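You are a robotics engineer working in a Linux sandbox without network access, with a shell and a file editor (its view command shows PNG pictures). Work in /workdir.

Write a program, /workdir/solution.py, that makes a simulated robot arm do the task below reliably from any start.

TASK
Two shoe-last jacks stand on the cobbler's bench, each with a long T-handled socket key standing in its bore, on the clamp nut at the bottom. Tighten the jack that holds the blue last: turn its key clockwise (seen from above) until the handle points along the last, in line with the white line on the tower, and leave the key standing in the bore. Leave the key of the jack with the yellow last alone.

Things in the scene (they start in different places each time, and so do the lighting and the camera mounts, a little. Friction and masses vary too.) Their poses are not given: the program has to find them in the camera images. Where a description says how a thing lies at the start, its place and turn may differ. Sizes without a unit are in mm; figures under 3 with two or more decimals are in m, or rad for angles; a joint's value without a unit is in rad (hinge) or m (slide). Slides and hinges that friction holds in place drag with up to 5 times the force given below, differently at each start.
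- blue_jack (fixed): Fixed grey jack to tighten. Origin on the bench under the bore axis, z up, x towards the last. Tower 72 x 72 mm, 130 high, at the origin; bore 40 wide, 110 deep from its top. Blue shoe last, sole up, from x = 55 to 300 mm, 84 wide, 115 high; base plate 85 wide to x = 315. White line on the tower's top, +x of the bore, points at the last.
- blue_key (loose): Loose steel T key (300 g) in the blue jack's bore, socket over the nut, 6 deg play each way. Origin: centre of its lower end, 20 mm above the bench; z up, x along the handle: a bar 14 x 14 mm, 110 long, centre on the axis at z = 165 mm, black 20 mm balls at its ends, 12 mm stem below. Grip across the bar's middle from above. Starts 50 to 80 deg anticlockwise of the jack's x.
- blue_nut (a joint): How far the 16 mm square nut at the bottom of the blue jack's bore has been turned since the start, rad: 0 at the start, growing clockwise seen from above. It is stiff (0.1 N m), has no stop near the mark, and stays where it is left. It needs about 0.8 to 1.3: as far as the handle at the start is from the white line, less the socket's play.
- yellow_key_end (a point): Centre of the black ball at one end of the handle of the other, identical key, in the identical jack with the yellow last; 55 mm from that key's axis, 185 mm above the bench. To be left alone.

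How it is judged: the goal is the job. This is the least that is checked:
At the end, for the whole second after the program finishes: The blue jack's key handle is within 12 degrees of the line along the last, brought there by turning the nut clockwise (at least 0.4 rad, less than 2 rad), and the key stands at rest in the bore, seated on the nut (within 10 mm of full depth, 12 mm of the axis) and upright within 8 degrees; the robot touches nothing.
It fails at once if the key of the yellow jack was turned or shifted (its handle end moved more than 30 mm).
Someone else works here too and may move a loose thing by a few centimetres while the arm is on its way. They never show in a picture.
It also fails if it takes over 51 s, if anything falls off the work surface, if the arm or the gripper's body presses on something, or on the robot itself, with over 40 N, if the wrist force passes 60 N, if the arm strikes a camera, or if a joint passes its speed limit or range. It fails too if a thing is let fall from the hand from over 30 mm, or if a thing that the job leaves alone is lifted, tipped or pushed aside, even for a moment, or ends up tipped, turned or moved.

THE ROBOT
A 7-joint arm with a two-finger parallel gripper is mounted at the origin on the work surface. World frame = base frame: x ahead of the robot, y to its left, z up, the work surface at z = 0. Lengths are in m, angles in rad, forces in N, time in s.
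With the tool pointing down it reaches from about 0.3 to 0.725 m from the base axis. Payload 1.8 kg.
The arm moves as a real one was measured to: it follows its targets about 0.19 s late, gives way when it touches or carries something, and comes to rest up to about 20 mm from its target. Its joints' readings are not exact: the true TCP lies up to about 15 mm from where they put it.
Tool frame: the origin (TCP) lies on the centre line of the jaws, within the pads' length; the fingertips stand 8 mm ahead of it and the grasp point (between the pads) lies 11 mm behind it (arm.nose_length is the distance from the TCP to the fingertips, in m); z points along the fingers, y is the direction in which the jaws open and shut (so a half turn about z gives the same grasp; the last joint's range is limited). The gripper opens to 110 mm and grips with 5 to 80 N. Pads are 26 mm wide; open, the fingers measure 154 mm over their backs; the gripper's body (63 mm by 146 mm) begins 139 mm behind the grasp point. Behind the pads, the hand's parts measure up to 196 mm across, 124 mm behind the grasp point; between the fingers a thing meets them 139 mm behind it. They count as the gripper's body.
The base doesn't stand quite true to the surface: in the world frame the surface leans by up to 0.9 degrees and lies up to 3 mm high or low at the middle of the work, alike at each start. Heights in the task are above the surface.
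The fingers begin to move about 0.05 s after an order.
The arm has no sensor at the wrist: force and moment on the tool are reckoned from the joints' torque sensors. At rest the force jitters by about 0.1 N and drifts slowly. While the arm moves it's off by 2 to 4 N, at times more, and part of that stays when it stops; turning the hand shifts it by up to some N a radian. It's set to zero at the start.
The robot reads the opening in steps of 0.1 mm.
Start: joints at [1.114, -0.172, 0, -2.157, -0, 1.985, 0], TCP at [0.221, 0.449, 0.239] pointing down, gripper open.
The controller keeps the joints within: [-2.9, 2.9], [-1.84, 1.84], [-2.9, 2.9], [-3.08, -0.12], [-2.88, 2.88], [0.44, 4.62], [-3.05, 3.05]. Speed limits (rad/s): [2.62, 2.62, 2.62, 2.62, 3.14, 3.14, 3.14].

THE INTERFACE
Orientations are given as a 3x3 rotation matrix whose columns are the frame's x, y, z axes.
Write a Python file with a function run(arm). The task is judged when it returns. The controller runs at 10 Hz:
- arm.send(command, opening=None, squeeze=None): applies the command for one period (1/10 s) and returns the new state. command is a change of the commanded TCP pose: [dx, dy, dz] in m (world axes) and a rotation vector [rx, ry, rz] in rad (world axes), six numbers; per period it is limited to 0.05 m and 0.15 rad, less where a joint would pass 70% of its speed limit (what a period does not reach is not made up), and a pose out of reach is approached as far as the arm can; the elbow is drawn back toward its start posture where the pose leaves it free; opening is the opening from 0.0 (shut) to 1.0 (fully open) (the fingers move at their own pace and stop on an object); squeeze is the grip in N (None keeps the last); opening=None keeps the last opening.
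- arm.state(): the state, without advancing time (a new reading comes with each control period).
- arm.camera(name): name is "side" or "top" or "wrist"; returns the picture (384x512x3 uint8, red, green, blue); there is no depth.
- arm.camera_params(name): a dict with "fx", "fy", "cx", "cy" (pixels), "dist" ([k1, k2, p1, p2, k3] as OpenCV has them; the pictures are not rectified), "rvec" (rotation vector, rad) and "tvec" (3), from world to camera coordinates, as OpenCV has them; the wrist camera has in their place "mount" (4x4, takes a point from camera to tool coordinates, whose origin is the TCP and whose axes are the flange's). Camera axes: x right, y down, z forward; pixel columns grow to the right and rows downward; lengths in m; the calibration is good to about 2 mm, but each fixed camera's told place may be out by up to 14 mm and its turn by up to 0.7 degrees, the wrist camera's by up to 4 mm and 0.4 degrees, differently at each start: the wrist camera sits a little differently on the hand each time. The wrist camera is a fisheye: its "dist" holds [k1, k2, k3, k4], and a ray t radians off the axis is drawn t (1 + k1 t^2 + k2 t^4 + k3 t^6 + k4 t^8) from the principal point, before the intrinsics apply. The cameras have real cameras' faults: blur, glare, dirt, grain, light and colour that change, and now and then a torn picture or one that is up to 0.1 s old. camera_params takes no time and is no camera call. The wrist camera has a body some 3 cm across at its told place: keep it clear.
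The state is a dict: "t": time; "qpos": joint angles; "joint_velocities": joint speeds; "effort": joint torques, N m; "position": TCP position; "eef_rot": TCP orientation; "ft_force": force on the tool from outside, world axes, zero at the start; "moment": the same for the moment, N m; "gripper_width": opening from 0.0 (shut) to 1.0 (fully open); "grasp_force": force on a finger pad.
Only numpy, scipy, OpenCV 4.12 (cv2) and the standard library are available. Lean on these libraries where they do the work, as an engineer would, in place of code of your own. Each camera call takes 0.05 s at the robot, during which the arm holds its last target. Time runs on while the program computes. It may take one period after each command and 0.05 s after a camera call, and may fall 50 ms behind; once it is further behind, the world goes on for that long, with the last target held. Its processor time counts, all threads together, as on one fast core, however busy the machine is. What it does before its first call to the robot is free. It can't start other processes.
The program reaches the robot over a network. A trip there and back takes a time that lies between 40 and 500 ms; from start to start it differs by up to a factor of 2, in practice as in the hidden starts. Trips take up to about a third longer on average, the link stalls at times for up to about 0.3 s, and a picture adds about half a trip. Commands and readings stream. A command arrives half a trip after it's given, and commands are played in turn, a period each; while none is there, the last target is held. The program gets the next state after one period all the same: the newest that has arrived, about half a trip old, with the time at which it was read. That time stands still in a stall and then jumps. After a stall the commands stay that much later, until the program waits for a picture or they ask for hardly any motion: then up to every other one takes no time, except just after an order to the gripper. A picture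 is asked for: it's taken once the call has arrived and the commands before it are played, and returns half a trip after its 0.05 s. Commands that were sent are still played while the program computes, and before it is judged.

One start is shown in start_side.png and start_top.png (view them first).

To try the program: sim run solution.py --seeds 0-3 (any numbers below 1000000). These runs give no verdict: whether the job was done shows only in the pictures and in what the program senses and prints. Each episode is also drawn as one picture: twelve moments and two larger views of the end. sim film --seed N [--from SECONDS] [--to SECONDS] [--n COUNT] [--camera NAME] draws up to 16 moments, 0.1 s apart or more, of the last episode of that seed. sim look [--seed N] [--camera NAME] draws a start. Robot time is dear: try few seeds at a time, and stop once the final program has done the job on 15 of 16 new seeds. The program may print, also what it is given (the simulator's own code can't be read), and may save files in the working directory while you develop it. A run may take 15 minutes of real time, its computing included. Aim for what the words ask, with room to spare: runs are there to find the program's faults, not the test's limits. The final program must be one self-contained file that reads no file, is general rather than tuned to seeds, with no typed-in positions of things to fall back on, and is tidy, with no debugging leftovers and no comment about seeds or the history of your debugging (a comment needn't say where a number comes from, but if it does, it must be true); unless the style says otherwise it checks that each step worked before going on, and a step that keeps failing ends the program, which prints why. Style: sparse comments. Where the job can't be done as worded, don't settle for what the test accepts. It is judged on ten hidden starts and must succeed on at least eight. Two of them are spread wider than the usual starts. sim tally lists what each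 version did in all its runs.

View /workdir/start_side.png

View /workdir/start_top.png

```bash
cd /workdir; ls -la; sim --help; sim run --help; sim look --help; sim film --help; python3 -V; nproc
```

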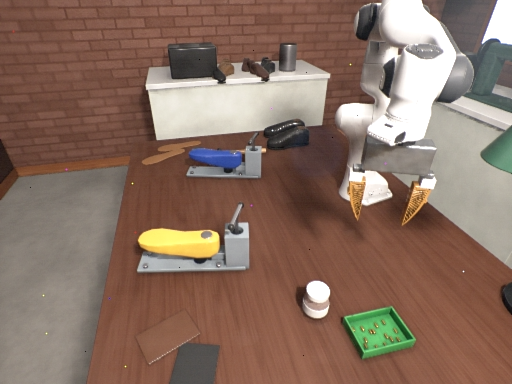

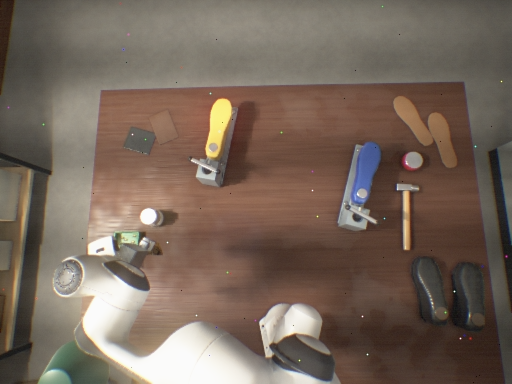

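```text
total 516
drwxr-xr-x  3 agent agent   4096 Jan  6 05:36 .
drwxr-xr-x 23 root  root    4096 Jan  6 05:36 ..
drwxr-xr-x  2 agent agent   4096 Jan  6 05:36 pics
-rw-r--r--  1 agent agent 266609 Jan  1  1970 start_side.png
-rw-r--r--  1 agent agent 243460 Jan  1  1970 start_top.png
usage: sim [-h] {run,look,film,tally} ...

positional arguments:
  {run,look,film,tally}

options:
  -h, --help            show this help message and exit
usage: sim run [-h] [--seeds SEEDS] [--film] program

positional arguments:
  program

options:
  -h, --help     show this help message and exit
  --seeds SEEDS
  --film
usage: sim look [-h] [--seed SEED] [--camera CAMERA]

options:
  -h, --help       show this help message and exit
  --seed SEED
  --camera CAMERA
usage: sim film [-h] [--seed SEED] [--from START] [--to STOP] [--n N]
                [--camera CAMERA]

options:
  -h, --help       show this help message and exit
  --seed SEED
  --from START
  --to STOP
  --n N
  --camera CAMERA
Python 3.13.15
4
```

```bash
cd /workdir; for s in 1 2 3 4 5 6; do sim look --seed $s --camera top; done; sim look --seed 1 --camera wrist; sim look --seed 1 --camera side; ls pics; sim tally
```

```text
picture: /workdir/pics/look_1.png
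picture: /workdir/pics/look_2.png
picture: /workdir/pics/look_3.png
picture: /workdir/pics/look_4.png
picture: /workdir/pics/look_5.png
picture: /workdir/pics/look_6.png
picture: /workdir/pics/look_7.png
picture: /workdir/pics/look_8.png
look_1.png
look_2.png
look_3.png
look_4.png
look_5.png
look_6.png
look_7.png
look_8.png
no runs yet
```

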